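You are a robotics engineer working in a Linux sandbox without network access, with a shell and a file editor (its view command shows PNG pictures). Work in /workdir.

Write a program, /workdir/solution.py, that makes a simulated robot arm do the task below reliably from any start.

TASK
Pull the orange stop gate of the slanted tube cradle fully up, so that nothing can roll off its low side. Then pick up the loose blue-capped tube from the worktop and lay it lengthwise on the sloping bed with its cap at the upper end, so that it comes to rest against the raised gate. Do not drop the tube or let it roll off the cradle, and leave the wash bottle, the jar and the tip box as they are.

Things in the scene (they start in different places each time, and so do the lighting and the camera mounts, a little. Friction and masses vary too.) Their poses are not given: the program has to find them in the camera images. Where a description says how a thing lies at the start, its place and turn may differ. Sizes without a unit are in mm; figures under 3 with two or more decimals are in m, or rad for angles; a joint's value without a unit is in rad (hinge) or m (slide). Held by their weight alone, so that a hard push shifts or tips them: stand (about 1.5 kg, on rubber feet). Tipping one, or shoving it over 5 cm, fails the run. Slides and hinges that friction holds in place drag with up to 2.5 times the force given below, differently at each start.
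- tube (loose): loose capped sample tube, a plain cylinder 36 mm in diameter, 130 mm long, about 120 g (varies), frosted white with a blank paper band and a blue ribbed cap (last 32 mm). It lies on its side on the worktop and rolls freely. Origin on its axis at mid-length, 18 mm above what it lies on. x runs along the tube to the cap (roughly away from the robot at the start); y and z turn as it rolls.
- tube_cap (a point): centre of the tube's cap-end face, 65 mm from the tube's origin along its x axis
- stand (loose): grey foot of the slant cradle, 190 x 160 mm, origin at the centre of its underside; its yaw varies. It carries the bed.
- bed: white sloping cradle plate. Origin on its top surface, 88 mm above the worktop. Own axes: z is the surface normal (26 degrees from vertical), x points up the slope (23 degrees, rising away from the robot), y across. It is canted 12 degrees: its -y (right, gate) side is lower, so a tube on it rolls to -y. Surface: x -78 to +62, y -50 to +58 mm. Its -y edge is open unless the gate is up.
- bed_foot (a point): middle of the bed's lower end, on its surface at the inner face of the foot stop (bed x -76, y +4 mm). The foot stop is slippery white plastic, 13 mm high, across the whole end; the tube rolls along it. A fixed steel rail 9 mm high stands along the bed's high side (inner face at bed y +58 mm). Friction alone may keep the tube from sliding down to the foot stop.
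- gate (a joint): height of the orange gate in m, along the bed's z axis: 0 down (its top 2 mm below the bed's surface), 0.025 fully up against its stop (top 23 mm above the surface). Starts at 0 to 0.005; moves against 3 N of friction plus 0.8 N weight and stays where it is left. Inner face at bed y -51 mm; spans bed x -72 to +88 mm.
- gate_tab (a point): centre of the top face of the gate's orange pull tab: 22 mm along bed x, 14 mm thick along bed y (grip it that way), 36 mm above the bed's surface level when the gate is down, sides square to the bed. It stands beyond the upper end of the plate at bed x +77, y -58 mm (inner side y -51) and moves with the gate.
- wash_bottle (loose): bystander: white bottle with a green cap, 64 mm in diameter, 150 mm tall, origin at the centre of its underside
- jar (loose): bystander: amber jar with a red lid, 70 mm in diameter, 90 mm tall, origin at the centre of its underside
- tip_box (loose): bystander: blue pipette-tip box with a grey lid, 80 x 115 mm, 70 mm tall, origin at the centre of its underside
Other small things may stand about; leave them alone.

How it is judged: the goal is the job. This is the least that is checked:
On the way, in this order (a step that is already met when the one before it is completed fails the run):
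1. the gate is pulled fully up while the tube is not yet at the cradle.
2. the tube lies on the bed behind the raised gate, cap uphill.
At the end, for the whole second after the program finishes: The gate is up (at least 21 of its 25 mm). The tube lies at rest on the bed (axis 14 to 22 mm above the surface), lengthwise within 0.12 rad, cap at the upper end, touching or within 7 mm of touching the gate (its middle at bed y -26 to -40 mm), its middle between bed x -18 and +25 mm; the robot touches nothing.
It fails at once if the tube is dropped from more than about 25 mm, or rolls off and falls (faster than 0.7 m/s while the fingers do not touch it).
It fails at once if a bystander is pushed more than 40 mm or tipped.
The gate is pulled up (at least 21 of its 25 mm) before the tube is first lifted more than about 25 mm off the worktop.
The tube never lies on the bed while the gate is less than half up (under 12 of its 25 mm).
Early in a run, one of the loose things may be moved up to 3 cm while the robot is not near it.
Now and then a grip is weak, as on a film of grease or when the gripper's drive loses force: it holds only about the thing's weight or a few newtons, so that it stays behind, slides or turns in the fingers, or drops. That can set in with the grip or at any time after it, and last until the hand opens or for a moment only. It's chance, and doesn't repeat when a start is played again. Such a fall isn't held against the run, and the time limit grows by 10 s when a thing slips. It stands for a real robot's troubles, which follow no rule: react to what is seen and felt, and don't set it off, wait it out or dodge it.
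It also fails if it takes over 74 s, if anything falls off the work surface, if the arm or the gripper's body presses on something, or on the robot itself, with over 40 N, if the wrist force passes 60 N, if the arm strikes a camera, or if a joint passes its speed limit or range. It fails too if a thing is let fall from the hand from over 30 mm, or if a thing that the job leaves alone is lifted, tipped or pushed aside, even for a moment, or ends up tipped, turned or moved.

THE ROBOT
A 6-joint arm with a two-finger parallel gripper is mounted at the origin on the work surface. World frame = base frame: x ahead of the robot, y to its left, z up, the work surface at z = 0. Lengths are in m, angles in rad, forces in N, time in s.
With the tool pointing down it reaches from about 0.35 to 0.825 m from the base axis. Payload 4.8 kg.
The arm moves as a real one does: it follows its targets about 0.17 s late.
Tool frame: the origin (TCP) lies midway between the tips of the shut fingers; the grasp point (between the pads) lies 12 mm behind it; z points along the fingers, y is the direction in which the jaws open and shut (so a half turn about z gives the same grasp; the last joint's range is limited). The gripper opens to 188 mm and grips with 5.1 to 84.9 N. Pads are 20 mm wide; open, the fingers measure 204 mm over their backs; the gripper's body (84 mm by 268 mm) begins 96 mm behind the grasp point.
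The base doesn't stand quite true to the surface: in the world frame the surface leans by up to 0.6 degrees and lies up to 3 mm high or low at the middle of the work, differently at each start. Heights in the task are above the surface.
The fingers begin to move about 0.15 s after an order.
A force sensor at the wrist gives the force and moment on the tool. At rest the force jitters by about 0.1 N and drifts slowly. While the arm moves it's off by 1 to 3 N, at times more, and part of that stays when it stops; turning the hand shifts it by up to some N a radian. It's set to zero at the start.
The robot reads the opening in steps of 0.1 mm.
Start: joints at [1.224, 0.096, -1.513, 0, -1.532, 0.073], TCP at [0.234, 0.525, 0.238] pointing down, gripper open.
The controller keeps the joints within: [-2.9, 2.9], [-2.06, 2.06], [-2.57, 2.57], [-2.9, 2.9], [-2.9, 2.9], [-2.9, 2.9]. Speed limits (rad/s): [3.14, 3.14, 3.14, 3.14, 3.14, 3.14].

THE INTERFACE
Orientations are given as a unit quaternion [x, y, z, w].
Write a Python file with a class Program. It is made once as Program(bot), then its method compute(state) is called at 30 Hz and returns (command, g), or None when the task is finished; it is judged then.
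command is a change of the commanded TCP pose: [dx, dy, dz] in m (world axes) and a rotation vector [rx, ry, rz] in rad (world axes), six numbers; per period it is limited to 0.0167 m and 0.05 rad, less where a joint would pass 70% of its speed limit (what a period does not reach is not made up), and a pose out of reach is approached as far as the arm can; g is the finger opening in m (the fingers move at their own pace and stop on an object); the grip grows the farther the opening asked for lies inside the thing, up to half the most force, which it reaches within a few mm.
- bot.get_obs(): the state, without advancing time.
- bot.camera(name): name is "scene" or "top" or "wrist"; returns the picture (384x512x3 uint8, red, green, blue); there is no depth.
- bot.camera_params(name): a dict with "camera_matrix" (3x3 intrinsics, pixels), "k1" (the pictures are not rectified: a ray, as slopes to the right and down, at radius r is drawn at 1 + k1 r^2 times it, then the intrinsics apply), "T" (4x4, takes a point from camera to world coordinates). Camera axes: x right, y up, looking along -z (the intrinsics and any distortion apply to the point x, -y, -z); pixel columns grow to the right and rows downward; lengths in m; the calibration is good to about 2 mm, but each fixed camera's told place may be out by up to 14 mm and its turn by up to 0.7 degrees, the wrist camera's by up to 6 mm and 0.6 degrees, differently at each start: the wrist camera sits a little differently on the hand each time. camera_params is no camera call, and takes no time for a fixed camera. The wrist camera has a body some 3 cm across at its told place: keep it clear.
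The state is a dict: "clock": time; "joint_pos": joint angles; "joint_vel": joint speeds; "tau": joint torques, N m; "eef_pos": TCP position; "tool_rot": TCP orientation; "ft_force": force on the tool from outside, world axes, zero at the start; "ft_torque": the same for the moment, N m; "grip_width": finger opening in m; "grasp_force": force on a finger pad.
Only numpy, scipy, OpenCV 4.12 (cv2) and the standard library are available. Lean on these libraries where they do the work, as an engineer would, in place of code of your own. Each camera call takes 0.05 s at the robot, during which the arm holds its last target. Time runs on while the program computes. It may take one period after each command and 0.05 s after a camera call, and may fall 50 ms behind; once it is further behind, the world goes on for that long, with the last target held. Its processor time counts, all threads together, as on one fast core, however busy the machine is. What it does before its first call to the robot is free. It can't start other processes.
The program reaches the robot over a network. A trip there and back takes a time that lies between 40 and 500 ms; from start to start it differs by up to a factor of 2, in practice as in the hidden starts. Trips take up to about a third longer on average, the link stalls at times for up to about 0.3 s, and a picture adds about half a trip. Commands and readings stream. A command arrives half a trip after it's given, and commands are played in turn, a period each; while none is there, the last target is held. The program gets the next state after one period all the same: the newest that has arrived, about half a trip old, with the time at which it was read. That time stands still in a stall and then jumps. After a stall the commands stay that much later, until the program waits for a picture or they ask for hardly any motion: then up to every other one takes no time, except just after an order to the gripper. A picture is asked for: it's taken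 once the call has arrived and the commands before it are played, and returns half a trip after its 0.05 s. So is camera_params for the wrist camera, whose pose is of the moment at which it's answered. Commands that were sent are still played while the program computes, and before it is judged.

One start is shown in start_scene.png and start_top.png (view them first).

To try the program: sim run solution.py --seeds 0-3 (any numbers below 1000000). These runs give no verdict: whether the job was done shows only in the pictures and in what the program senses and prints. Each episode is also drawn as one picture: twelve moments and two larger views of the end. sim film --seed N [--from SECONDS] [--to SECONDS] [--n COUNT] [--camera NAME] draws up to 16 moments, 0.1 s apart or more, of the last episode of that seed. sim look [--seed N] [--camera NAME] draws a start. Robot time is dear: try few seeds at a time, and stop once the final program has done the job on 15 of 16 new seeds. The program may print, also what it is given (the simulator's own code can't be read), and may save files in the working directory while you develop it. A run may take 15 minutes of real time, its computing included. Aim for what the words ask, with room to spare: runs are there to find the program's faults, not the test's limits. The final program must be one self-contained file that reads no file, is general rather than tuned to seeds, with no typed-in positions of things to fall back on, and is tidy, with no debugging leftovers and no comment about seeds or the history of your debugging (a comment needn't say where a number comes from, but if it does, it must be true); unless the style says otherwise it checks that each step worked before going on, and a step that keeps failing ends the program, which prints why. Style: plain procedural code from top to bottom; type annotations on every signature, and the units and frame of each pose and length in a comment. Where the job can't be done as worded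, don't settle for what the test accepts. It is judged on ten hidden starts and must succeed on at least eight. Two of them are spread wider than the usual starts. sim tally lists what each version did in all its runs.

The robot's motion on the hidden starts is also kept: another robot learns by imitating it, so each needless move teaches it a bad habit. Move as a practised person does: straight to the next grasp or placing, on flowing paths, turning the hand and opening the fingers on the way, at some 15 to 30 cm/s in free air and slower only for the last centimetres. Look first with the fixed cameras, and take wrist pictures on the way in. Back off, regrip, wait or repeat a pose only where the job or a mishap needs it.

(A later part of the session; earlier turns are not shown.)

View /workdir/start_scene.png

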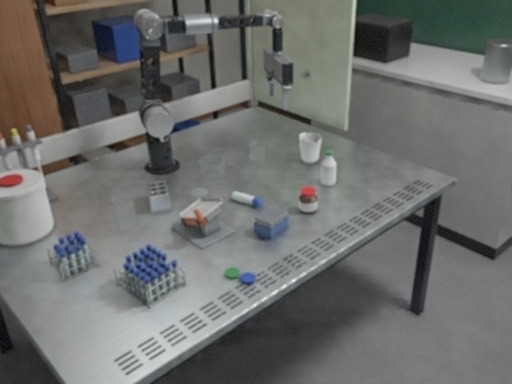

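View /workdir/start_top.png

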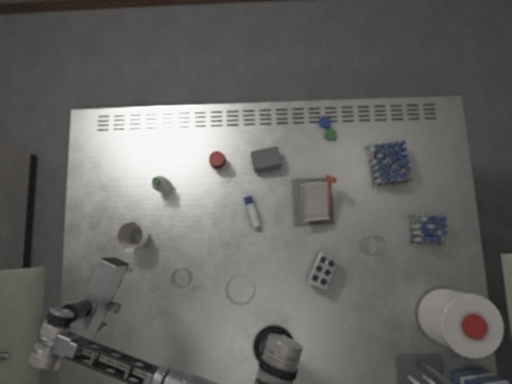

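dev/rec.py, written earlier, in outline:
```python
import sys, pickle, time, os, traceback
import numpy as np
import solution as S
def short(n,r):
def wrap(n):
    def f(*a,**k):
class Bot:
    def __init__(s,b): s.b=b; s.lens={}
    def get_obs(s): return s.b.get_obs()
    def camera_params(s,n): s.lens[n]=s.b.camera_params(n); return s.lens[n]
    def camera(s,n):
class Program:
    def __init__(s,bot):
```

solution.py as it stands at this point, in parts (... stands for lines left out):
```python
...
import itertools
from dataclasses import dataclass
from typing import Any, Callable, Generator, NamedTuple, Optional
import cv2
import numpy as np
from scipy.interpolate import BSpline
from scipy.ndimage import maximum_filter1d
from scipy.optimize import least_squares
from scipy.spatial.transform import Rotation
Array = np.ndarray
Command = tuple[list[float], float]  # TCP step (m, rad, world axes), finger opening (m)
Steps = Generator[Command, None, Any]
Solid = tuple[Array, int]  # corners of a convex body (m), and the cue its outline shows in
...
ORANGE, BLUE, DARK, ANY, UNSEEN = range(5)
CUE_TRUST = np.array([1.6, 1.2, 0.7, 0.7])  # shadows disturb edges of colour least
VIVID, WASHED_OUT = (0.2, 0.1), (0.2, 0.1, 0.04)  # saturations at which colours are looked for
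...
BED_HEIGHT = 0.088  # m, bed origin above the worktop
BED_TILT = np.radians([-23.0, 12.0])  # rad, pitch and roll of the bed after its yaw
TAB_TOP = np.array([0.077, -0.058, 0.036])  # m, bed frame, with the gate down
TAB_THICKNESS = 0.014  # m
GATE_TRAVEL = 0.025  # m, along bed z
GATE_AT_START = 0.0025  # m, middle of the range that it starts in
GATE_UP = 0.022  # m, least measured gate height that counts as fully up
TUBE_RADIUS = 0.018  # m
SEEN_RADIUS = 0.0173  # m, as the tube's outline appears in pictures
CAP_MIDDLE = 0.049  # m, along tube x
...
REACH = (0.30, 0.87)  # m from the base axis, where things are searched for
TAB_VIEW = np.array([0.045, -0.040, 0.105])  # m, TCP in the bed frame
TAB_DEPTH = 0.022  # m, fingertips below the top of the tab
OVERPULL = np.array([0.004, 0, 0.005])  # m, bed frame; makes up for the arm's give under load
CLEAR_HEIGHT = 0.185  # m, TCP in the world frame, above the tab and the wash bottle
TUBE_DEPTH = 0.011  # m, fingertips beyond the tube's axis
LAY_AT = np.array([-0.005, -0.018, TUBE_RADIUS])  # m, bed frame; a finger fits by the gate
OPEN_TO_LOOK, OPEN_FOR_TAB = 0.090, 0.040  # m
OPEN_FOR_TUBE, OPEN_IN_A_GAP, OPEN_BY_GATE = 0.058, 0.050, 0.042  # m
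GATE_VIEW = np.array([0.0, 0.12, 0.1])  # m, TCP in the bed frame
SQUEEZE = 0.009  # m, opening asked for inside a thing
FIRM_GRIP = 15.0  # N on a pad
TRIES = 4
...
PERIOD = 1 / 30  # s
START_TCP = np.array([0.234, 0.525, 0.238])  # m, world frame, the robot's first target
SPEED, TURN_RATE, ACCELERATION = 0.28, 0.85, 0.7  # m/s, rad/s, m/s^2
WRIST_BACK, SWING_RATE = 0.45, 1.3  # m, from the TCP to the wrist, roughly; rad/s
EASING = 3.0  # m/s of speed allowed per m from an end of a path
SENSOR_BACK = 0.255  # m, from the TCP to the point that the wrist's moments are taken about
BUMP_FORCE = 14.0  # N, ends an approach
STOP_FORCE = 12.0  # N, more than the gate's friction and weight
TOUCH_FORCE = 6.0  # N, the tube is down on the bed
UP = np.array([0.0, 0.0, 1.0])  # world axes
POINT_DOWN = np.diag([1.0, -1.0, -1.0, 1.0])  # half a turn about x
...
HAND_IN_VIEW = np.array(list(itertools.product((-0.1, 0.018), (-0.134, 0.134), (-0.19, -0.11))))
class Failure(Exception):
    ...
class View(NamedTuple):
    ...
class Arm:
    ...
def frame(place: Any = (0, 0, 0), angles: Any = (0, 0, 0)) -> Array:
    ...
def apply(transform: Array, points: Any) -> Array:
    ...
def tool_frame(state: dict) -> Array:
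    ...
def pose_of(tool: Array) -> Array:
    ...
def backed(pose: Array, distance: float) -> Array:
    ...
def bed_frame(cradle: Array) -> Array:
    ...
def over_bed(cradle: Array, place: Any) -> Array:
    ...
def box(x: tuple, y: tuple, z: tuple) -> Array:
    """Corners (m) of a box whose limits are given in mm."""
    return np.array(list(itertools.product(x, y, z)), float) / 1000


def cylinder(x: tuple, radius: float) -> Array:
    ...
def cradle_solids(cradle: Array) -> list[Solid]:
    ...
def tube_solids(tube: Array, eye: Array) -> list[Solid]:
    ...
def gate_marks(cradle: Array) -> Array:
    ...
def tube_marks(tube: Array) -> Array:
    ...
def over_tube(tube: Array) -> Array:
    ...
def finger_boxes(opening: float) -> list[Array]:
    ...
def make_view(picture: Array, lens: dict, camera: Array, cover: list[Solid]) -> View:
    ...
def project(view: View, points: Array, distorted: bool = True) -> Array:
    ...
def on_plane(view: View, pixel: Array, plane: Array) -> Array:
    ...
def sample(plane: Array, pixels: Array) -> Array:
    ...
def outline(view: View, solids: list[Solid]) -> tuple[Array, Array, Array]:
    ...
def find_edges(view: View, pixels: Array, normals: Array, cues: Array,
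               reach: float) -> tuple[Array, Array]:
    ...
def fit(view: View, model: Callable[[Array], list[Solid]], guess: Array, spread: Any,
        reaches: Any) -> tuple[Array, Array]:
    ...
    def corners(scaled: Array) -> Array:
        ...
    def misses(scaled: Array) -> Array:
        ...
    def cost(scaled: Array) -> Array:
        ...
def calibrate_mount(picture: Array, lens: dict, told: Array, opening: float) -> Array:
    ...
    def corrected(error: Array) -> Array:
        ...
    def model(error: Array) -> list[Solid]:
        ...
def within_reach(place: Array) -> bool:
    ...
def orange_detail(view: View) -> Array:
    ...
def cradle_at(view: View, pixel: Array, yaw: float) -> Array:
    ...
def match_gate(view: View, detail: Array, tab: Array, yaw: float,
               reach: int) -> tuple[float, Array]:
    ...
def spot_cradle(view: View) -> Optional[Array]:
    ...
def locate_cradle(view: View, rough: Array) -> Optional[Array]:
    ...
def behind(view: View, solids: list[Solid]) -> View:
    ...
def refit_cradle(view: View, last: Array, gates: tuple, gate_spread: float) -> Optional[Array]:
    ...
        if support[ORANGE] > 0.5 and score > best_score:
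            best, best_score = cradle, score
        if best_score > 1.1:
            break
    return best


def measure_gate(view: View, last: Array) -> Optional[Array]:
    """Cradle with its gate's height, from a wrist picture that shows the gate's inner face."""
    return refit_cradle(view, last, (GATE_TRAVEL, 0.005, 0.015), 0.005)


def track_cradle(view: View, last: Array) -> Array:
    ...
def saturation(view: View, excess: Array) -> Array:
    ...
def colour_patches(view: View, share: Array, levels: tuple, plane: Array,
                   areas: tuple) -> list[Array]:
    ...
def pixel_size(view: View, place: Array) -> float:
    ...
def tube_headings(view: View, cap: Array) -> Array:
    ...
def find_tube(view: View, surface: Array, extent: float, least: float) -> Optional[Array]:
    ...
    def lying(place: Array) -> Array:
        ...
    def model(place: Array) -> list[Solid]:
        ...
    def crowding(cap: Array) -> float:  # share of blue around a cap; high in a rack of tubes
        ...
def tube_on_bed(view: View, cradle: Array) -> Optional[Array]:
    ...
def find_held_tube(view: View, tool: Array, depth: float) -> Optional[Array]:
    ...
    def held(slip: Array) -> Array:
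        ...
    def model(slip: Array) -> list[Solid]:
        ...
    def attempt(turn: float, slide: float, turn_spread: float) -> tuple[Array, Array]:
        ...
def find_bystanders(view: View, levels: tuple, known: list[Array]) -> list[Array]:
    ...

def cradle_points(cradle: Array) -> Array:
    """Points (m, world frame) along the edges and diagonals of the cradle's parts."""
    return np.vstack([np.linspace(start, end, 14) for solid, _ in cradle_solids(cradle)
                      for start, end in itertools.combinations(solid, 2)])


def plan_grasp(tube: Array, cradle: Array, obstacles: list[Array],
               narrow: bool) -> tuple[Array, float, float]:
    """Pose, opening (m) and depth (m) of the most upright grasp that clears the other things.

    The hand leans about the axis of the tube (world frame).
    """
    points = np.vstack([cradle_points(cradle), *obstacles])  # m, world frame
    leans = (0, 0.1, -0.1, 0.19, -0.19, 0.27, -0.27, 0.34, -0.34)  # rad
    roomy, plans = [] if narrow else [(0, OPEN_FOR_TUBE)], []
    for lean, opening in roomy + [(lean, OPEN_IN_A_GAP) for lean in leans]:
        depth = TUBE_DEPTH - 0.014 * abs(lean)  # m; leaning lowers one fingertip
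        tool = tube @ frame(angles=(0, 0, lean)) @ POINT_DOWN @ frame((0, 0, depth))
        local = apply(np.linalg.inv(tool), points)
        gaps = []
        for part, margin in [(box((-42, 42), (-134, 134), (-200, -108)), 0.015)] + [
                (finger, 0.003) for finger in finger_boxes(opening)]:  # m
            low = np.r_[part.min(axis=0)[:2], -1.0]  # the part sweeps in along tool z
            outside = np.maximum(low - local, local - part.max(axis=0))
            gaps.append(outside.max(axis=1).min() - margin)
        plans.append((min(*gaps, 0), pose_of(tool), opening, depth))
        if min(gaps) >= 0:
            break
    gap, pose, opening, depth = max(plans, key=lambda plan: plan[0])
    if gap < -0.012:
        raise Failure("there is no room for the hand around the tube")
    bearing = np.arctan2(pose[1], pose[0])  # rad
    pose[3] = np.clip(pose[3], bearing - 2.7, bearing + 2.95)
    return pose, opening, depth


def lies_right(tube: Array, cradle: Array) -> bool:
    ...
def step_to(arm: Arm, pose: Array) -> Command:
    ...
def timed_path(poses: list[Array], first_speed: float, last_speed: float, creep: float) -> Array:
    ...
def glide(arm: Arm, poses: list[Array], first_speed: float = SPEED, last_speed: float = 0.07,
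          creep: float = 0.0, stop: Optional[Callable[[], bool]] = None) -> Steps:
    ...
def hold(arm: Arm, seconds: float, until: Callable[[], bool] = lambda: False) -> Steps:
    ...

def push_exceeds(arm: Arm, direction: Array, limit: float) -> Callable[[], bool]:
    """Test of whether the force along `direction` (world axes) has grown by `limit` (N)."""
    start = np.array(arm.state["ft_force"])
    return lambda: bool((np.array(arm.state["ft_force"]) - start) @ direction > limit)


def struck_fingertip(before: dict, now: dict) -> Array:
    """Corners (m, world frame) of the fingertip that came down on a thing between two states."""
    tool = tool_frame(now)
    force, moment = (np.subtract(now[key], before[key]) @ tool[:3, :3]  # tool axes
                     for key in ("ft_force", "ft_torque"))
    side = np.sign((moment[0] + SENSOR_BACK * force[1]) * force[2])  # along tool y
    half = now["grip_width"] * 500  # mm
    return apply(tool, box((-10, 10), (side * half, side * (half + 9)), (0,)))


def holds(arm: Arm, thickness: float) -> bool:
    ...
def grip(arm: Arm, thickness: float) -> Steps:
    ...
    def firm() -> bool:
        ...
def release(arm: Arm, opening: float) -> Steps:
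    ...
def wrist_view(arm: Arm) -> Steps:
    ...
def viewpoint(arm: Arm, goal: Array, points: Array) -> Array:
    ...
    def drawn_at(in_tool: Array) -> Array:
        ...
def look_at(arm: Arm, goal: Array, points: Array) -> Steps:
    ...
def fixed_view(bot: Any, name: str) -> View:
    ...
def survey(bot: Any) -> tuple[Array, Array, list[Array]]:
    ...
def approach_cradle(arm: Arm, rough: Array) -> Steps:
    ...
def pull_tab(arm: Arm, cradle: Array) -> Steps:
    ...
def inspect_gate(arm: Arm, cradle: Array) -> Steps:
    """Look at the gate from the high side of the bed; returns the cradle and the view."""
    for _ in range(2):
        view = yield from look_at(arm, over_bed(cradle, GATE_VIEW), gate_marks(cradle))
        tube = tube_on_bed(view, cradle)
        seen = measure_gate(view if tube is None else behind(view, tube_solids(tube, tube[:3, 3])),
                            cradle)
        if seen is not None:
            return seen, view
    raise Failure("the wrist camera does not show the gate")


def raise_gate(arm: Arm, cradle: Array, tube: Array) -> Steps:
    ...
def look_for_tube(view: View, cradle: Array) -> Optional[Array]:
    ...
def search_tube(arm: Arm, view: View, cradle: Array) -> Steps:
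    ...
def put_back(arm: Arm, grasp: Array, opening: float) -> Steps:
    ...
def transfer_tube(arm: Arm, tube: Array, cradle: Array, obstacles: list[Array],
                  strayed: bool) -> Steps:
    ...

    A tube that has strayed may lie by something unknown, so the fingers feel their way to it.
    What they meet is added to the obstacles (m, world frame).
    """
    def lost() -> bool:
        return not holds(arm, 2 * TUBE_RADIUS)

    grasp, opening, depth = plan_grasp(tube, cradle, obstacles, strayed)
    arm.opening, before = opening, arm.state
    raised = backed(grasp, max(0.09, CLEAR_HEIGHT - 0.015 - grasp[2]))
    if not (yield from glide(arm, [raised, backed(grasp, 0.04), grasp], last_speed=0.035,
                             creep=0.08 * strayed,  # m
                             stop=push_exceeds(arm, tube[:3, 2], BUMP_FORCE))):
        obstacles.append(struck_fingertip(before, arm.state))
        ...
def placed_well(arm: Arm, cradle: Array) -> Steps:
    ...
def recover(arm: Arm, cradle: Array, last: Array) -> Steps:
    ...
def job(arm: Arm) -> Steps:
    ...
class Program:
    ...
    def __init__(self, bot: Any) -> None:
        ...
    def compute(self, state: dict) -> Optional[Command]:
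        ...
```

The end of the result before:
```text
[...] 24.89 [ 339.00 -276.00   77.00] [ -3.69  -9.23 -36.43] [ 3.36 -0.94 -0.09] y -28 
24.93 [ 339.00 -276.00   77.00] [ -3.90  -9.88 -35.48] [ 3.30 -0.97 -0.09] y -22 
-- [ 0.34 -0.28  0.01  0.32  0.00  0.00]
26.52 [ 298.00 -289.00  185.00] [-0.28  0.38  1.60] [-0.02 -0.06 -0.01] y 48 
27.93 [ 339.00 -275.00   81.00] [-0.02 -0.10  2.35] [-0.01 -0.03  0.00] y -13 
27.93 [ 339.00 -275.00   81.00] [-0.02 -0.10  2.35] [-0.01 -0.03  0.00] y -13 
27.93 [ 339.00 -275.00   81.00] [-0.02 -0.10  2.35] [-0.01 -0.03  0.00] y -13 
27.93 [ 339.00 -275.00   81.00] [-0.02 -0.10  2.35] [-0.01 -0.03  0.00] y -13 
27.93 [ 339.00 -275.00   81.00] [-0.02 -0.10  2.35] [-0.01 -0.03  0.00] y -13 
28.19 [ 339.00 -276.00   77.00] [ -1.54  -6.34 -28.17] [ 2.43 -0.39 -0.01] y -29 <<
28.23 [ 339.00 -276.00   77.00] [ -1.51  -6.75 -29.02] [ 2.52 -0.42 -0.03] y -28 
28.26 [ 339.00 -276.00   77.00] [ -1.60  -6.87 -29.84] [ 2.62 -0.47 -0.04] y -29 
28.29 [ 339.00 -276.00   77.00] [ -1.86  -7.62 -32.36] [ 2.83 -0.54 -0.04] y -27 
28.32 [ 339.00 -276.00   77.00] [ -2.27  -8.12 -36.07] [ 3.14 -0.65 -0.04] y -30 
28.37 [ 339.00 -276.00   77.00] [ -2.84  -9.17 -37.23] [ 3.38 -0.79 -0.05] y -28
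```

```bash
cd /workdir && export OMP_NUM_THREADS=1; python3 - <<'E'
s=open('solution.py').read()
def rep(a,b):
    global s
    assert s.count(a)==1,(s.count(a),a)
    s=s.replace(a,b)
rep('''def struck_fingertip(before: dict, now: dict) -> Array:
    """Corners (m, world frame) of the fingertip that came down on a thing between two states."""''',
'''def felt_obstacle(before: dict, now: dict) -> Array:
    """Points (m, world frame) under and beyond the fingertip that met a thing since `before`."""''')
rep('''    half = now["grip_width"] * 500  # mm
    return apply(tool, box((-10, 10), (side * half, side * (half + 9)), (0,)))''',
'''    outwards = side * (now["grip_width"] * 500 + np.arange(0, 60, 5))  # mm
    return apply(tool, box((-10, 0, 10), tuple(outwards), (0,)))''')
rep("struck_fingertip(before, arm.state)","felt_obstacle(before, arm.state)")
rep('''"""Corners (m) of a box whose limits are given in mm."""''','''"""Corners (m) of a box, or points of a grid, whose coordinates are given in mm."""''')
open('solution.py','w').write(s)
import sys,pickle; sys.path.insert(0,'.')
from solution import *
R=pickle.load(open('data/run_224727372.pkl','rb')); L=R['log']; P=[e for e in R['ev'] if e[0]=='plan_grasp']; c=[e[3] for e in R['ev'] if e[0]=='measure_gate'][-1]
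e=P[1]; b=L[e[4]][0]; k=[i for i in range(e[4],e[4]+90) if L[i][0]['ft_force'][2]-b['ft_force'][2]>14][0]
print(plan_grasp(P[2][2][0],c,[felt_obstacle(b,L[k][0])],True))
E
sed -i 's/plan_grasp(\([a-z]*\),\([a-z]*\),\([a-z]*\))/plan_grasp(\1,\2,\3,False)/' dev/clear.py; cat dev/clear.py | cut -c1-260; sed -n '/^def survey/,$p' solution.py
```

```text
(array([ 0.33678261, -0.27363651,  0.0120691 ,  0.334975  ,  0.        ,
        0.34      ]), 0.05, 0.006239999999999999)
# offline: play the plan on the surveyed layouts with ideal perception; report clearances and path stats
import sys,pickle,glob; sys.path.insert(0,'.')
from solution import *
import solution as S
np.set_printoptions(precision=3,suppress=True,linewidth=170)
o,d=pickle.load(open('data/p0.pkl','rb')); lens=d['top'][0]; R=pickle.load(open(sorted(glob.glob('data/run_*.pkl'))[1],'rb'))
def gap(T,parts,pts):
    if len(pts)==0: return 1
    l=apply(np.linalg.inv(T),pts)
    return min(np.linalg.norm(np.maximum(0,np.maximum(p.min(0)-l,l-p.max(0))),axis=1).min() for p in parts)
out=[]
for i in range(160):
    v=make_view(cv2.imread(f'data/look/top_{i}.png')[...,::-1],lens,lens['T'],[]); c=spot_cradle(v); t=find_tube(v,frame(),.87,.5); bl=[x for x in find_bystanders(v,WASHED_OUT,[]) if np.hypot(*(x.mean(0)[:2]-(.86,-.29)))>.08]; b=np.vstack(bl+[np.empty((0,3))])
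    pl=plan_grasp(t,np.r_[c[:4],.025],bl)
    if sorted(map(len,bl))!=[72,144] or pl[1]!=OPEN_FOR_TUBE: print(i,[len(x) for x in bl],pl[0][5].round(2),pl[1])
    arm=Arm(None,dict(o,grasp_force=40),np.r_[START_TCP,1.15,0,0],.188,d['wrist'][0],R['mount']); cu=np.r_[c[:4],.025]
    def wv(a):
        VP.append(a.pose.copy()); a.state['eef_pos']=a.pose[:3]; a.state['tool_rot']=Rotation.from_matrix((frame(a.pose[:3],a.pose[3:])@POINT_DOWN)[:3,:3]).as_quat(); return v; yield
    VP=[]; S.wrist_view=wv; S.locate_cradle=lambda *a:c; S.measure_gate=lambda *a:cu; S.track_cradle=lambda *a:cu; S.holds=lambda *a:True; S.print=lambda *a:0
    S.find_held_tube=lambda v,T,dp:frame((0,0,-dp))@POINT_DOWN; S.release=lambda a,w:(setattr(a,'opening',w),iter([]))[1]
    def seq():
        yield from approach_cradle(arm,c); yield from raise_gate(arm,c,t); yield 'T'; yield from transfer_tube(arm,t,cu,bl)
    P=[];ph=0
    for cmd in seq():
        if cmd=='T': ph=1; continue
        P.append((ph,arm.pose.copy(),arm.opening,np.array(cmd[0])))
    cp=cradle_points(cu); gb=gc=gt=gf=1; body=[box((-42,42),(-134,134),(-200,-108))]
    for ph,p,w,_ in P[::2]:
        T=frame(p[:3],p[3:])@POINT_DOWN; held=ph and w<.03; fb=finger_boxes(.036 if held else min(w,.09)); tb=[box((-65,65),(-18,18),(-29,7))] if held else []
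        gb=min(gb,gap(T,body+fb+tb,b)); gc=min(gc,gap(T,body,cp))
        lb=apply(np.linalg.inv(bed_frame(cu)),p[:3])
        if ph and lb[1]>0: gt=min(gt,gap(T,fb+tb,cp))
    C=np.array([x[3] for x in P]); vp=VP[1]
    L=View(0,0,arm.lens['camera_matrix'],np.array([arm.lens['k1'],0,0,0]),frame(vp[:3],vp[3:])@POINT_DOWN@arm.mount@POINT_DOWN,[]); uv=project(L,np.vstack([gate_marks(cu),apply(t,box((-65,65),(0,),(0,)))]))
    out.append([i,gb,gc,gt,np.linalg.norm(C[:,:3],axis=1).max()*30,np.linalg.norm(C[:,3:],axis=1).max()*30,len(P)/30,min(np.hypot(*x[1][:2]) for x in P),vp[2],np.linalg.norm(vp[:2]-t[:2,3]),apply(np.linalg.inv(bed_frame(cu)),L.camera[:3,3])[1],*uv.min(0),*uv.m
A=np.array(out); print('seed bottle body-cradle hand-cradle v w T rmin viewz viewdist camy umin vmin umax vmax'); print(A.min(0));print(np.median(A,0)); print(A.max(0))
for k in (1,2,3,10): print(A[np.argsort(A[:,k])[:4]][:,[0,k]].ravel())
def survey(bot: Any) -> tuple[Array, Array, list[Array]]:
    """Rough cradle, tube and bystanders (world frame) from the fixed cameras."""
    cradle = tube = None
    bystanders = []
    for name in ("top", "scene", "top"):
        view = fixed_view(bot, name)
        cradle = spot_cradle(view) if cradle is None else cradle
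        if tube is None:
            tube = find_tube(view, frame(), REACH[1], 0.5)
            bystanders = find_bystanders(view, WASHED_OUT, [])
        if cradle is not None and tube is not None:
            return cradle, tube, [
                points for points in bystanders  # one that overlaps the tube is a false sighting
                if np.linalg.norm(points.mean(axis=0)[:2] - tube[:2, 3]) > 0.045]
    raise Failure(f"the fixed cameras do not show the {'cradle' if cradle is None else 'tube'}")


def approach_cradle(arm: Arm, rough: Array) -> Steps:
    """Bring the hand near the tab; returns the cradle as the wrist camera sees it there."""
    arm.opening = OPEN_TO_LOOK
    for attempt in range(TRIES):
        goal = over_bed(rough, TAB_VIEW + attempt * np.array([-0.02, 0.015, 0.025]))
        middle = (arm.pose + goal) / 2
        middle[:2] *= max(1, 0.45 / np.hypot(*middle[:2]))  # stay 0.45 m from the base axis
        middle[2] = max(arm.pose[2], goal[2])
        yield from glide(arm, [middle, goal])
        cradle = locate_cradle((yield from wrist_view(arm)), rough)
        if cradle is not None:
            return cradle
    raise Failure("the wrist camera does not show the cradle")


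def pull_tab(arm: Arm, cradle: Array) -> Steps:
    """Grip the tab, pull it to its stop and let go; returns whether that felt right."""
    normal = bed_frame(cradle)[:3, 2]
    grasp = over_bed(cradle, TAB_TOP + (0, 0, cradle[4] - TAB_DEPTH))
    arm.opening = OPEN_FOR_TAB
    pulled = yield from glide(arm, [backed(grasp, 0.06), backed(grasp, 0.025), grasp],
                              last_speed=0.04, stop=push_exceeds(arm, normal, BUMP_FORCE))
    at_stop = push_exceeds(arm, -normal, STOP_FORCE)
    pulled = pulled and (yield from grip(arm, TAB_THICKNESS))
    if pulled:
        top = over_bed(cradle, TAB_TOP + (0, 0, GATE_TRAVEL - TAB_DEPTH) + OVERPULL)
        yield from glide(arm, [top], first_speed=0.04, last_speed=0.015, stop=at_stop)
        yield from hold(arm, 0.07)
        pulled = holds(arm, TAB_THICKNESS)
    yield from release(arm, OPEN_FOR_TUBE)
    return pulled


def inspect_gate(arm: Arm, cradle: Array) -> Steps:
    """Look at the gate from the high side of the bed; returns the cradle and the view."""
    for _ in range(2):
        view = yield from look_at(arm, over_bed(cradle, GATE_VIEW), gate_marks(cradle))
        tube = tube_on_bed(view, cradle)
        seen = measure_gate(view if tube is None else behind(view, tube_solids(tube, tube[:3, 3])),
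                            cradle)
        if seen is not None:
            return seen, view
    raise Failure("the wrist camera does not show the gate")


def raise_gate(arm: Arm, cradle: Array, tube: Array) -> Steps:
    """Pull the gate up; returns the cradle and the view, on the way to the tube, that shows it."""
    for _ in range(TRIES):
        seen = None
        if (yield from pull_tab(arm, cradle)):
            marks = np.vstack([gate_marks(cradle), tube_marks(tube)])
            view = yield from look_at(arm, over_tube(tube), marks)
            seen = measure_gate(view, cradle)
        if seen is None:
            seen, view = yield from inspect_gate(arm, cradle)
        cradle = seen
        print(f"The gate is {cradle[4] * 1000:.0f} mm up.")
        if cradle[4] > GATE_UP:
            return cradle, view
    raise Failure("the gate does not come up")


def look_for_tube(view: View, cradle: Array) -> Optional[Array]:
    """Tube (world frame) on the bed or on the worktop."""
    tube = tube_on_bed(view, cradle)
    if tube is None:
        worktop = (cradle[2] - BED_HEIGHT) / 2  # m; it leans, so the cradle tells only part
        tube = find_tube(view, frame((0, 0, worktop)), REACH[1], 0.65)
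    return tube


def search_tube(arm: Arm, view: View, cradle: Array) -> Steps:
    """Tube (world frame) once it lies still, and the wrist view of it, starting from `view`."""
    # Where to look (m along the stand's y) if no camera shows it: the arm may be hiding it.
    stand, sides = frame(cradle[:3] * (1, 1, 0), (cradle[3], 0, 0)), [0.3, -0.15, 0.1]
    earlier = None
    for _ in range(14):
        tube = look_for_tube(view, cradle)
        if tube is None:
            for name in ("top", "scene"):
                tube = look_for_tube(fixed_view(arm.bot, name), cradle) if tube is None else tube
            if tube is None and not sides:
                break
            if tube is None:
                tube = stand @ frame((0, sides.pop(0), 0))
            earlier, view = None, (yield from look_at(arm, over_tube(tube), tube_marks(tube)))
        elif earlier is not None and np.linalg.norm(tube[:3, 3] - earlier[:3, 3]) < 0.003:
            return tube, view
        else:
            earlier, view = tube, (yield from wrist_view(arm))
    raise Failure("the tube is not to be found lying still within reach")


def put_back(arm: Arm, grasp: Array, opening: float) -> Steps:
    """Return the tube to the pose `grasp` that it was taken from, and open to `opening` (m)."""
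    high = backed(grasp, max(0.12, CLEAR_HEIGHT + 0.03 - grasp[2]))
    yield from glide(arm, [backed(arm.pose, 0.07), high, backed(grasp, 0.075)])
    arm.opening = 2 * TUBE_RADIUS - 0.001  # lightly, so that the worktop turns the tube flat
    yield from glide(arm, [grasp], last_speed=0.02, stop=push_exceeds(arm, UP, BUMP_FORCE))
    yield from release(arm, opening)


def transfer_tube(arm: Arm, tube: Array, cradle: Array, obstacles: list[Array],
                  strayed: bool) -> Steps:
    """Pick the tube up and lay it on the bed; returns the cradle, and what went wrong or None.

    A tube that has strayed may lie by something unknown, so the fingers feel their way to it.
    What they meet is added to the obstacles (m, world frame).
    """
    def lost() -> bool:
        return not holds(arm, 2 * TUBE_RADIUS)

    grasp, opening, depth = plan_grasp(tube, cradle, obstacles, strayed)
    arm.opening, before = opening, arm.state
    raised = backed(grasp, max(0.09, CLEAR_HEIGHT - 0.015 - grasp[2]))
    if not (yield from glide(arm, [raised, backed(grasp, 0.04), grasp], last_speed=0.035,
                             creep=0.08 * strayed,  # m
                             stop=push_exceeds(arm, tube[:3, 2], BUMP_FORCE))):
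        obstacles.append(felt_obstacle(before, arm.state))
        return cradle, "The fingers met something on the way to the tube."
    if not (yield from grip(arm, 2 * TUBE_RADIUS)):
        yield from release(arm, opening)
        return cradle, "The fingers missed the tube."

    above = over_bed(cradle, LAY_AT + (0, 0.012, 0.04))
    over_rail = over_bed(cradle, LAY_AT + (0, 0.09, 0.065))
    raised[3:] += 0.35 * (above[3:] - grasp[3:])
    over_rail[3] += 0.1 * (grasp[3] - above[3])
    bumped, held = push_exceeds(arm, UP, 1.5 * BUMP_FORCE), None
    if (yield from glide(arm, [backed(grasp, 0.05), raised, over_rail, above], first_speed=0.08,
                         stop=lambda: bumped() or lost())):
        view = yield from wrist_view(arm)
        tool = tool_frame(arm.state)
        held = find_held_tube(view, tool, depth)
    if lost():
        arm.opening = opening
        return cradle, "The tube slipped out."
    if held is None:
        yield from put_back(arm, grasp, opening)
        return cradle, "The tube moved too far in the fingers and was put back."
    cradle = track_cradle(behind(view, tube_solids(tool @ held, tool[:3, 3])), cradle)

    bed = bed_frame(cradle)
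    laid = bed @ frame(LAY_AT) @ np.linalg.inv(held)
    poses = [pose_of(frame(bed[:3, 2] * height) @ laid) for height in (0.034, 0.017, 0.0005)]  # m
    touched = push_exceeds(arm, bed[:3, 2], TOUCH_FORCE)
    yield from glide(arm, poses, last_speed=0.02, stop=lambda: touched() or lost())
    yield from release(arm, OPEN_BY_GATE)
    yield from glide(arm, [backed(arm.pose, 0.085)], first_speed=0.03)
    return cradle, None


def placed_well(arm: Arm, cradle: Array) -> Steps:
    """Whether the wrist camera shows the tube lying against the gate as it should."""
    view = yield from wrist_view(arm)
    tube = tube_on_bed(view, cradle)
    if tube is None:
        return False
    return lies_right(tube, track_cradle(behind(view, tube_solids(tube, tube[:3, 3])), cradle))


def recover(arm: Arm, cradle: Array, last: Array) -> Steps:
    """Cradle, tube and wrist view after a mishap with the tube, which was last seen at `last`."""
    if np.linalg.norm(arm.pose[:2] - cradle[:2]) < 0.15:  # m; it may have struck the gate
        cradle, view = yield from inspect_gate(arm, cradle)
        if cradle[4] < GATE_UP:
            cradle, view = yield from raise_gate(arm, cradle, last)
    else:
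        below = frame(arm.pose[:3] * (1, 1, 0), (arm.pose[3], 0, 0))
        view = yield from look_at(arm, over_tube(below), tube_marks(below))
    tube, view = yield from search_tube(arm, view, cradle)
    return cradle, tube, view


def job(arm: Arm) -> Steps:
    """The whole task."""
    rough_cradle, rough_tube, bystanders = survey(arm.bot)
    arm.mount = calibrate_mount(arm.bot.camera("wrist"), arm.lens, arm.mount,
                                arm.state["grip_width"])
    cradle = yield from approach_cradle(arm, rough_cradle)
    cradle_error = cradle[:2] - rough_cradle[:2]  # m, world frame
    cradle, view = yield from raise_gate(arm, cradle, rough_tube)
    tube = look_for_tube(view, cradle)
    if tube is None:
        view = yield from look_at(arm, over_tube(rough_tube), tube_marks(rough_tube))
        tube, view = yield from search_tube(arm, view, cradle)
    # Either thing may have been moved since the survey; the other shows the fixed camera's error.
    error = min(cradle_error, tube[:2, 3] - rough_tube[:2, 3], key=np.linalg.norm)  # m, world frame
    obstacles = [points + (*error, 0) for points in bystanders]
    first_place = tube[:3, 3]  # m, world frame
    for _ in range(TRIES):
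        obstacles = find_bystanders(view, VIVID, obstacles)
        strayed = bool(np.linalg.norm(tube[:3, 3] - first_place) > 0.03)
        cradle, mishap = yield from transfer_tube(arm, tube, cradle, obstacles, strayed)
        if mishap is None and (yield from placed_well(arm, cradle)):
            break
        print(mishap or "The tube does not seem to lie right.")
        cradle, tube, view = yield from recover(arm, cradle, tube)
        if lies_right(tube, cradle):
            break
    else:
        raise Failure("the tube could not be laid against the gate")
    print("The tube lies against the raised gate.")


class Program:
    """Plays the job, one command per period."""

    def __init__(self, bot: Any) -> None:
        lens = bot.camera_params("wrist")
        state = bot.get_obs()
        tool = tool_frame(state)
        pose = pose_of(tool)
        if np.linalg.norm(pose[:3] - START_TCP) < 0.01:  # the resting arm sags below its target
            pose = np.r_[START_TCP, pose[3], 0, 0]
        self.arm = Arm(bot, state, pose, state["grip_width"], lens,
                       np.linalg.inv(tool) @ np.array(lens["T"]))
        self.steps = job(self.arm)

    def compute(self, state: dict) -> Optional[Command]:
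        self.arm.state = state
        try:
            return next(self.steps, None)
        except Failure as failure:
            print(f"Stopped: {failure}.")
            return None
```

```bash
cd /workdir && cat > dev/f_after.py <<'E'
"""Dev only: looks at the gate from the side after the job."""
import sys; sys.path.insert(0,'/workdir'); sys.path.insert(0,'/workdir/dev')
import rec, solution as S
J=S.job
def job(arm):
    yield from J(arm)
    c=[e[3] for e in rec.REC['ev'] if e[0]=='track_cradle'][-1]
    c,_=yield from S.inspect_gate(arm,c); print('GATE AFTER',c[4])
S.job=job
Program=rec.Program
E
sim run dev/f_after.py --seeds 25,146 | grep -E "seed|peaks|gate|GATE|tube in|The|Stop" | cut -c1-150
```

```text
seed 25: ran (21.3 s, 0.28 s of it while the program computed)
  peaks (forces smoothed over 0.04 s; joint_speed as a share of its limit): {'wrist_N': 12.68, 'joint_speed': 0.46}
     8.78 measure_gate [ 0.4744 -0.1377  0.0862 -0.0797  0.0249] sup [array([0.99, 0.  , 0.57, 0.  ])] 0.05s
    The gate is 25 mm up.
       tube in bed [-0.0114 -0.0321  0.0167 -0.0241  0.0008  0.0015]
    The tube lies against the raised gate.
    19.72 measure_gate [ 0.4745 -0.1376  0.0881 -0.0711  0.0251] sup [array([0.98, 0.  , 0.46, 0.68])] 0.04s
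    GATE AFTER 0.025138284972422188
seed 146: ran (20.87 s, 0.25 s of it while the program computed)
  peaks (forces smoothed over 0.04 s; joint_speed as a share of its limit): {'wrist_N': 13.44, 'joint_speed': 0.48}
     8.78 measure_gate [ 0.6249 -0.127   0.0871 -0.0873  0.0242] sup [array([0.99, 0.  , 0.35, 0.78])] 0.05s
    The gate is 24 mm up.
       tube in bed [-0.0105 -0.0324  0.0179 -0.0232  0.003   0.0057]
    The tube lies against the raised gate.
    19.28 measure_gate [ 0.6253 -0.1276  0.0872 -0.0822  0.0245] sup [array([0.97, 0.  , 0.51, 0.95])] 0.07s
    GATE AFTER 0.0245369542448523
seed 25 drawn, picture: /workdir/pics/film_30_25.png
seed 146 drawn, picture: /workdir/pics/film_30_146.png
```

```bash
cd /workdir && python3 - <<'E'
import ast,re
s=open('solution.py').read(); t=ast.parse(s)
names=[n.id for n in ast.walk(t) if isinstance(n,ast.Name) and isinstance(n.ctx,ast.Load)]
defs=[n.id for b in t.body if isinstance(b,ast.Assign) for n in ast.walk(b.targets[0]) if isinstance(n,ast.Name)]+[b.name for b in t.body if isinstance(b,(ast.FunctionDef,ast.ClassDef))]+[a.asname or a.name for b in t.body if isinstance(b,(ast.Import,ast.ImportFrom)) for a in b.names]
print('unused',[d for d in defs if d not in names])
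for f in ast.walk(t):
    if isinstance(f,ast.FunctionDef):
        if f.returns is None or any(a.annotation is None and a.arg!='self' for a in f.args.args): print('unannotated',f.name)
        used={n.id for n in ast.walk(f) if isinstance(n,ast.Name) and isinstance(n.ctx,ast.Load)}
        st={n.id for n in ast.walk(f) if isinstance(n,ast.Name) and isinstance(n.ctx,ast.Store)}|{a.arg for a in f.args.args}
        if st-used-{'_'}: print(f.name,st-used)
print(max(map(len,s.split('\n'))),len(s.split('\n')),re.findall('seed|debug|open\\(',s))
E
sed -n '/^def find_tube/,/^def tube_on_bed/p' solution.py; sim run solution.py --seeds 2000-2003
```

```text
unused ['Program']
100 1038 []
def find_tube(view: View, surface: Array, extent: float, least: float) -> Optional[Array]:
    """Tube (world frame) that lies on the frame `surface`, within `extent` (m) of its origin.

    The picture must bear out the share `least` of its outline.
    """
    def lying(place: Array) -> Array:
        return surface @ frame(place[:3], (place[3], 0, 0))  # m and rad, surface frame

    def model(place: Array) -> list[Solid]:
        return tube_solids(lying(place), view.camera[:3, 3])

    def crowding(cap: Array) -> float:  # share of blue around a cap; high in a rack of tubes
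        shares = sample(blues, project(view, cap + around)[None])[0]
        return float(np.mean(shares[1:] > shares[0] / 2))

    red, green, blue = cv2.split(view.rgb)
    blues = saturation(view, blue - np.maximum(red, green))
    rings = [cylinder((0,), radius)[:, [1, 2, 0]] for radius in (0.035, 0.045, 0.055)]  # m
    around = np.vstack([np.zeros(3), *rings]) @ surface[:3, :3].T  # m, world axes
    caps = colour_patches(view, blues, WASHED_OUT, surface @ frame((0, 0, TUBE_RADIUS)),
                          (0.0005, 0.0026))
    best, best_score = None, least
    for cap in sorted(caps, key=crowding):
        local = apply(np.linalg.inv(surface), cap)  # m, surface frame
        if np.hypot(*local[:2]) > extent:
            continue
        reaches = [np.clip(round(reach / pixel_size(view, cap)), 2, most)
                   for reach, most in ((0.007, 9), (0.004, 4), (0.004, 3))]  # m, pixels
        for heading in tube_headings(view, surface @ frame(local)):
            for yaw in heading + np.array([0, -0.1, 0.1]):  # rad; a shadow can pull it aside
                guess = np.r_[local - CAP_MIDDLE * np.array([np.cos(yaw), np.sin(yaw), 0]), yaw]
                place, support = fit(view, model, guess, [0.01, 0.01, 0.0008, 0.15], reaches)
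                score = (support[BLUE] + support[ANY]) / 2 - crowding(cap)
                if support[BLUE] > 0.35 and score > best_score:
                    best, best_score = lying(place), score
                if best_score > least + 0.2:
                    return best
                if score < 0.5:
                    break
    return best


def tube_on_bed(view: View, cradle: Array) -> Optional[Array]:
seed 2000: ran (19.62 s, 0.13 s of it while the program computed)
  peaks (forces smoothed over 0.04 s; joint_speed as a share of its limit): {'wrist_N': 13.48, 'joint_speed': 0.33}
  printed:
    The gate is 24 mm up.
    The tube lies against the raised gate.
seed 2001: ran (20.83 s, 0.32 s of it while the program computed)
  peaks (forces smoothed over 0.04 s; joint_speed as a share of its limit): {'wrist_N': 13.23, 'joint_speed': 0.4}
  printed:
    The gate is 24 mm up.
    The tube lies against the raised gate.
seed 2002: ran (18.22 s, 0.12 s of it while the program computed)
  peaks (forces smoothed over 0.04 s; joint_speed as a share of its limit): {'wrist_N': 13.27, 'joint_speed': 0.22}
  printed:
    The gate is 24 mm up.
    The tube lies against the raised gate.
seed 2003: ran (20.05 s, 0.23 s of it while the program computed)
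  peaks (forces smoothed over 0.04 s; joint_speed as a share of its limit): {'wrist_N': 13.91, 'joint_speed': 0.44}
  printed:
    The gate is 24 mm up.
    The tube lies against the raised gate.
seed 2000 drawn, picture: /workdir/pics/film_34_2000.png
seed 2001 drawn, picture: /workdir/pics/film_34_2001.png
seed 2002 drawn, picture: /workdir/pics/film_34_2002.png
seed 2003 drawn, picture: /workdir/pics/film_34_2003.png
4 run
```

```bash
cd /workdir && sim run solution.py --seeds 2004-2007; sim tally | tail -2
```

View /workdir/pics/film_34_2001.png

```text
seed 2004: ran (19.26 s, 0.13 s of it while the program computed)
  peaks (forces smoothed over 0.04 s; joint_speed as a share of its limit): {'wrist_N': 15.12, 'joint_speed': 0.47}
  printed:
    The gate is 24 mm up.
    The tube lies against the raised gate.
seed 2005: ran (19.57 s, 0.17 s of it while the program computed)
  peaks (forces smoothed over 0.04 s; joint_speed as a share of its limit): {'wrist_N': 11.71, 'joint_speed': 0.41}
  printed:
    The gate is 25 mm up.
    The tube lies against the raised gate.
seed 2006: ran (18.16 s, 0.28 s of it while the program computed)
  peaks (forces smoothed over 0.04 s; joint_speed as a share of its limit): {'wrist_N': 12.91, 'joint_speed': 0.29}
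  printed:
    The gate is 24 mm up.
    The tube lies against the raised gate.
seed 2007: ran (20.12 s, 0.28 s of it while the program computed)
  peaks (forces smoothed over 0.04 s; joint_speed as a share of its limit): {'wrist_N': 12.72, 'joint_speed': 0.27}
  printed:
    The gate is 24 mm up.
    The tube lies against the raised gate.
seed 2004 drawn, picture: /workdir/pics/film_38_2004.png
seed 2005 drawn, picture: /workdir/pics/film_38_2005.png
seed 2006 drawn, picture: /workdir/pics/film_38_2006.png
seed 2007 drawn, picture: /workdir/pics/film_38_2007.png
4 run
version 10, dev/f_after.py: 2 runs, on seeds 25,146; peak wrist force 13 N, highest fall 0 mm, largest shift of a thing to be left alone 0 mm
version 11, solution.py as it stands: 8 runs, on seeds 2000-2007; peak wrist force 15 N, highest fall 0 mm, largest shift of a thing to be left alone 0 mm
```

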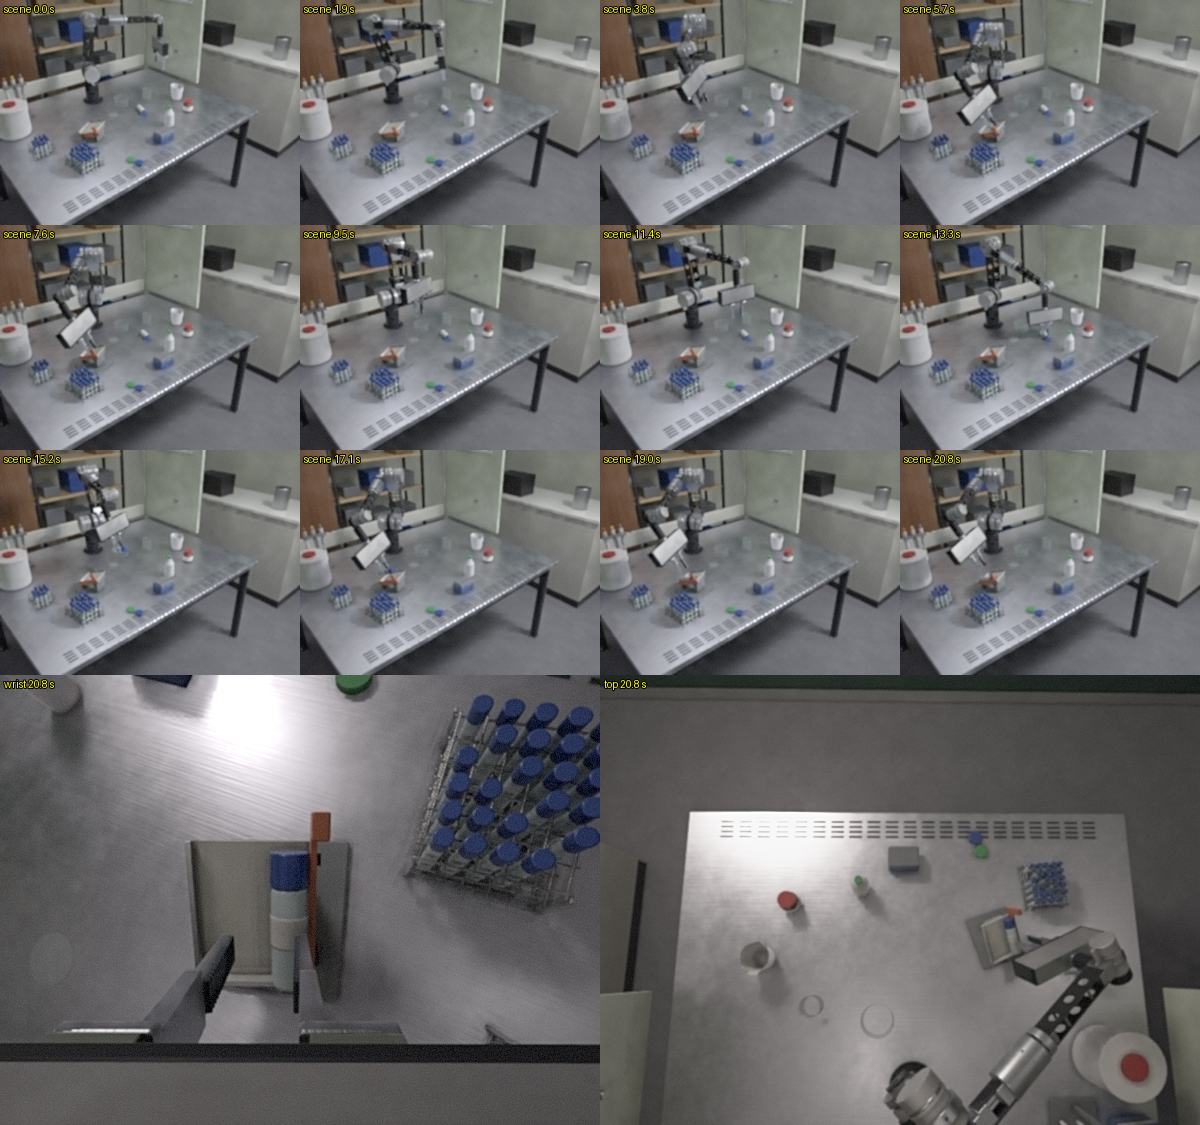

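```bash
cd /workdir && sim run solution.py --seeds 2008-2011
```

```text
seed 2008: ran (19.87 s, 0.25 s of it while the program computed)
  peaks (forces smoothed over 0.04 s; joint_speed as a share of its limit): {'wrist_N': 12.48, 'joint_speed': 0.41}
  printed:
    The gate is 24 mm up.
    The tube lies against the raised gate.
seed 2009: ran (19.99 s, 0.34 s of it while the program computed)
  peaks (forces smoothed over 0.04 s; joint_speed as a share of its limit): {'wrist_N': 12.33, 'joint_speed': 0.24}
  printed:
    The gate is 24 mm up.
    The tube lies against the raised gate.
seed 2010: ran (22.22 s, 0.32 s of it while the program computed)
  peaks (forces smoothed over 0.04 s; joint_speed as a share of its limit): {'wrist_N': 13.49, 'joint_speed': 0.31}
  printed:
    The gate is 25 mm up.
    The tube lies against the raised gate.
seed 2011: ran (19.05 s, 0.33 s of it while the program computed)
  peaks (forces smoothed over 0.04 s; joint_speed as a share of its limit): {'wrist_N': 12.61, 'joint_speed': 0.47}
  printed:
    The gate is 24 mm up.
    The tube lies against the raised gate.
seed 2008 drawn, picture: /workdir/pics/film_42_2008.png
seed 2009 drawn, picture: /workdir/pics/film_42_2009.png
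seed 2010 drawn, picture: /workdir/pics/film_42_2010.png
seed 2011 drawn, picture: /workdir/pics/film_42_2011.png
4 run
```

```bash
cd /workdir && sim run solution.py --seeds 2012-2015; sim tally; python3 - <<'E'
import cv2,glob
I=[]
for s in range(2000,2016):
    i=cv2.imread(glob.glob(f'pics/film_*_{s}.png')[-1]); a=cv2.convertScaleAbs(i[785:1025,150:400],alpha=1.4); b=cv2.convertScaleAbs(i[800:1040,720:1090],alpha=1.2)
    c=cv2.hconcat([a,cv2.resize(b,(250,162)).repeat(1,0) if 0 else cv2.copyMakeBorder(cv2.resize(b,(250,162)),39,39,0,0,0)]); cv2.putText(c,str(s),(4,16),0,.6,(0,255,255),2); I.append(c)
cv2.imwrite('/tmp/e.png',cv2.vconcat([cv2.hconcat(I[k:k+4]) for k in range(0,16,4)]))
E
```

View /tmp/e.png

```text
seed 2012: ran (20.54 s, 0.53 s of it while the program computed)
  peaks (forces smoothed over 0.04 s; joint_speed as a share of its limit): {'wrist_N': 14.43, 'joint_speed': 0.36}
  printed:
    The gate is 24 mm up.
    The tube lies against the raised gate.
seed 2013: ran (18.78 s, 0.12 s of it while the program computed)
  peaks (forces smoothed over 0.04 s; joint_speed as a share of its limit): {'wrist_N': 23.95, 'joint_speed': 0.33}
  printed:
    The gate is 25 mm up.
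    The tube lies against the raised gate.
seed 2014: ran (19.23 s, 0.24 s of it while the program computed)
  peaks (forces smoothed over 0.04 s; joint_speed as a share of its limit): {'wrist_N': 13.0, 'joint_speed': 0.27}
  printed:
    The gate is 24 mm up.
    The tube lies against the raised gate.
seed 2015: ran (18.65 s, 0.22 s of it while the program computed)
  peaks (forces smoothed over 0.04 s; joint_speed as a share of its limit): {'wrist_N': 12.84, 'joint_speed': 0.48}
  printed:
    The gate is 24 mm up.
    The tube lies against the raised gate.
seed 2012 drawn, picture: /workdir/pics/film_46_2012.png
seed 2013 drawn, picture: /workdir/pics/film_46_2013.png
seed 2014 drawn, picture: /workdir/pics/film_46_2014.png
seed 2015 drawn, picture: /workdir/pics/film_46_2015.png
4 run
version 1, dev/probe0.py: 1 runs, on seeds 0; peak wrist force 4 N, highest fall 0 mm, largest shift of a thing to be left alone 0 mm
version 2, dev/probe1.py: 1 runs, on seeds 0; peak wrist force 3 N, highest fall 0 mm, largest shift of a thing to be left alone 0 mm
version 3, dev/rec.py: 2 runs, on seeds 0; peak wrist force 14 N, highest fall 0 mm, largest shift of a thing to be left alone 0 mm
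version 4, dev/rec.py: 17 runs, on seeds 1-3,5,25,48,52,61,68,72,113,146,156,1012,1017,1065; peak wrist force 34 N, highest fall 2 mm, largest shift of a thing to be left alone 21 mm
version 5, dev/f_tab_left.py: 1 runs, on seeds 7; peak wrist force 12 N, highest fall 0 mm, largest shift of a thing to be left alone 0 mm
version 6, dev/f_mid.py: 1 runs, on seeds 8; peak wrist force 14 N, highest fall 105 mm, largest shift of a thing to be left alone 0 mm
version 7, dev/f_askew.py: 1 runs, on seeds 9; peak wrist force 16 N, highest fall 0 mm, largest shift of a thing to be left alone 0 mm
version 8, dev/f_bed.py: 3 runs, on seeds 10; peak wrist force 60 N, highest fall 36 mm, largest shift of a thing to be left alone 6 mm
version 9, dev/f_drop.py: 1 runs, on seeds 11; peak wrist force 13 N, highest fall 67 mm, largest shift of a thing to be left alone 0 mm
version 10, dev/f_after.py: 2 runs, on seeds 25,146; peak wrist force 13 N, highest fall 0 mm, largest shift of a thing to be left alone 0 mm
version 11, solution.py as it stands: 16 runs, on seeds 2000-2015; peak wrist force 24 N, highest fall 1 mm, largest shift of a thing to be left alone 0 mm
```

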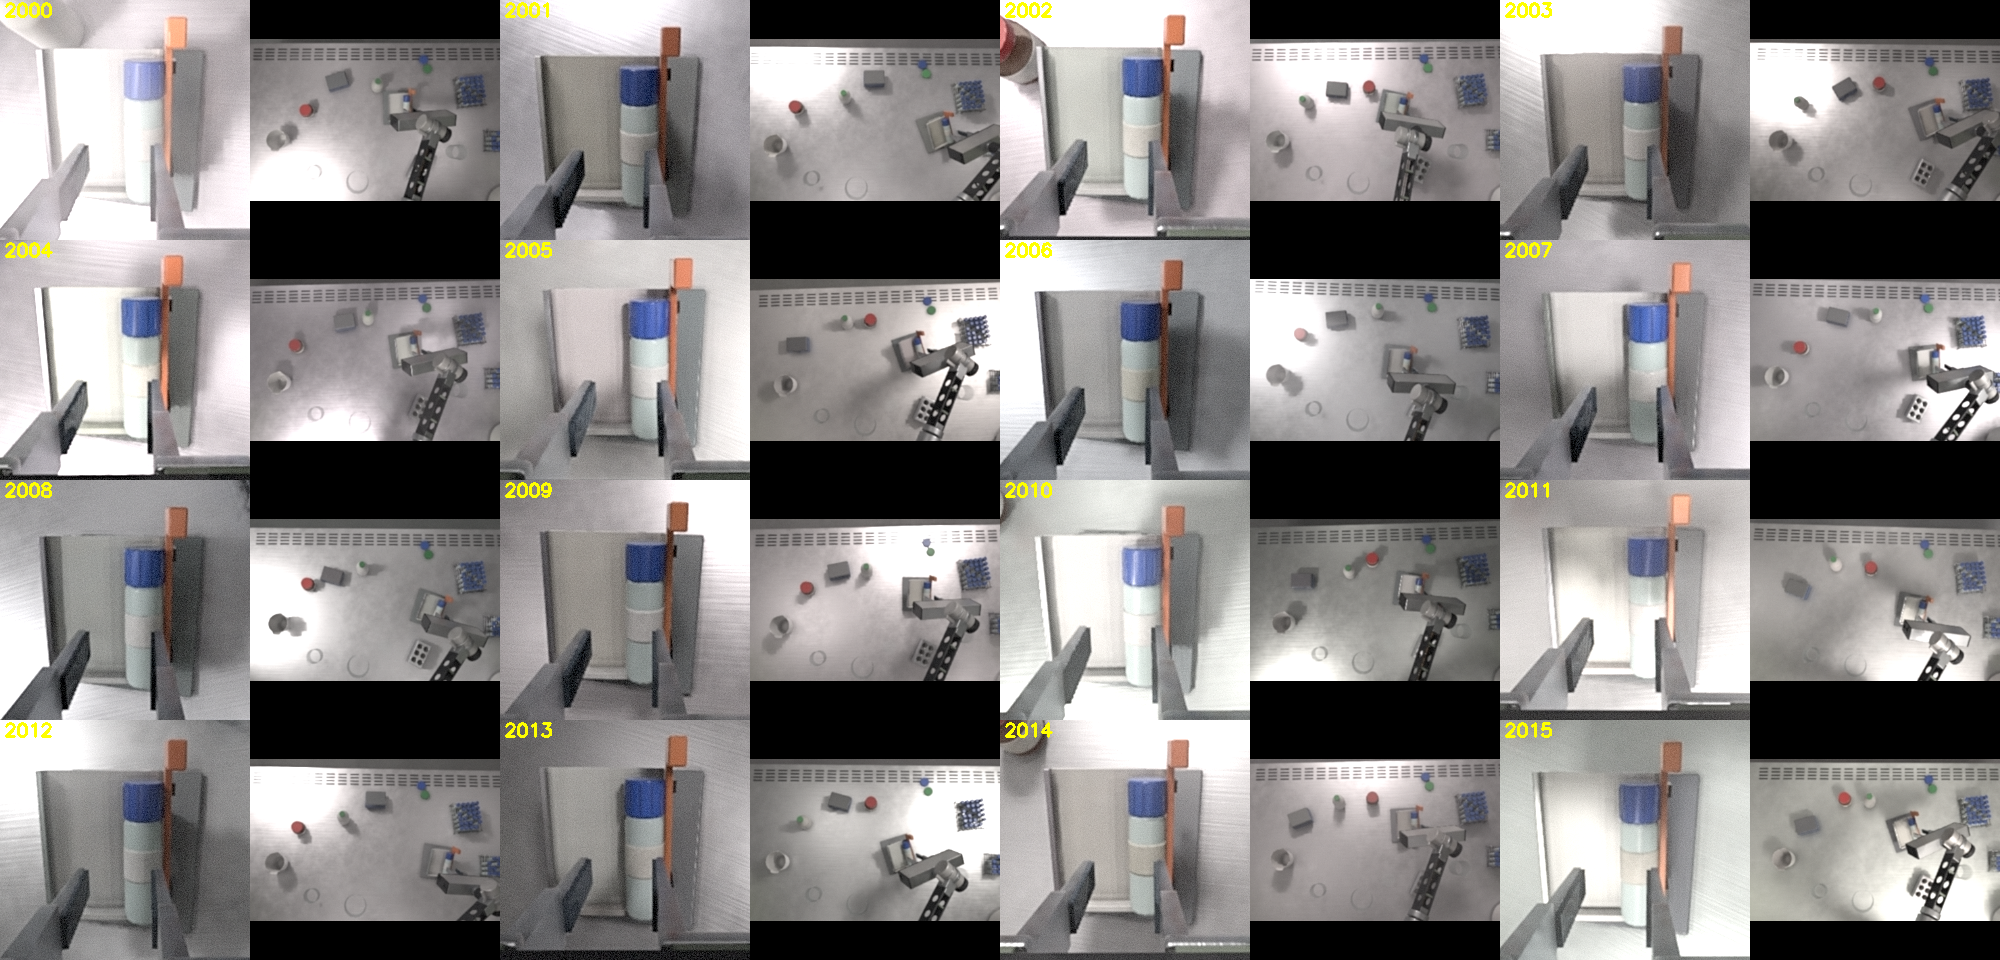

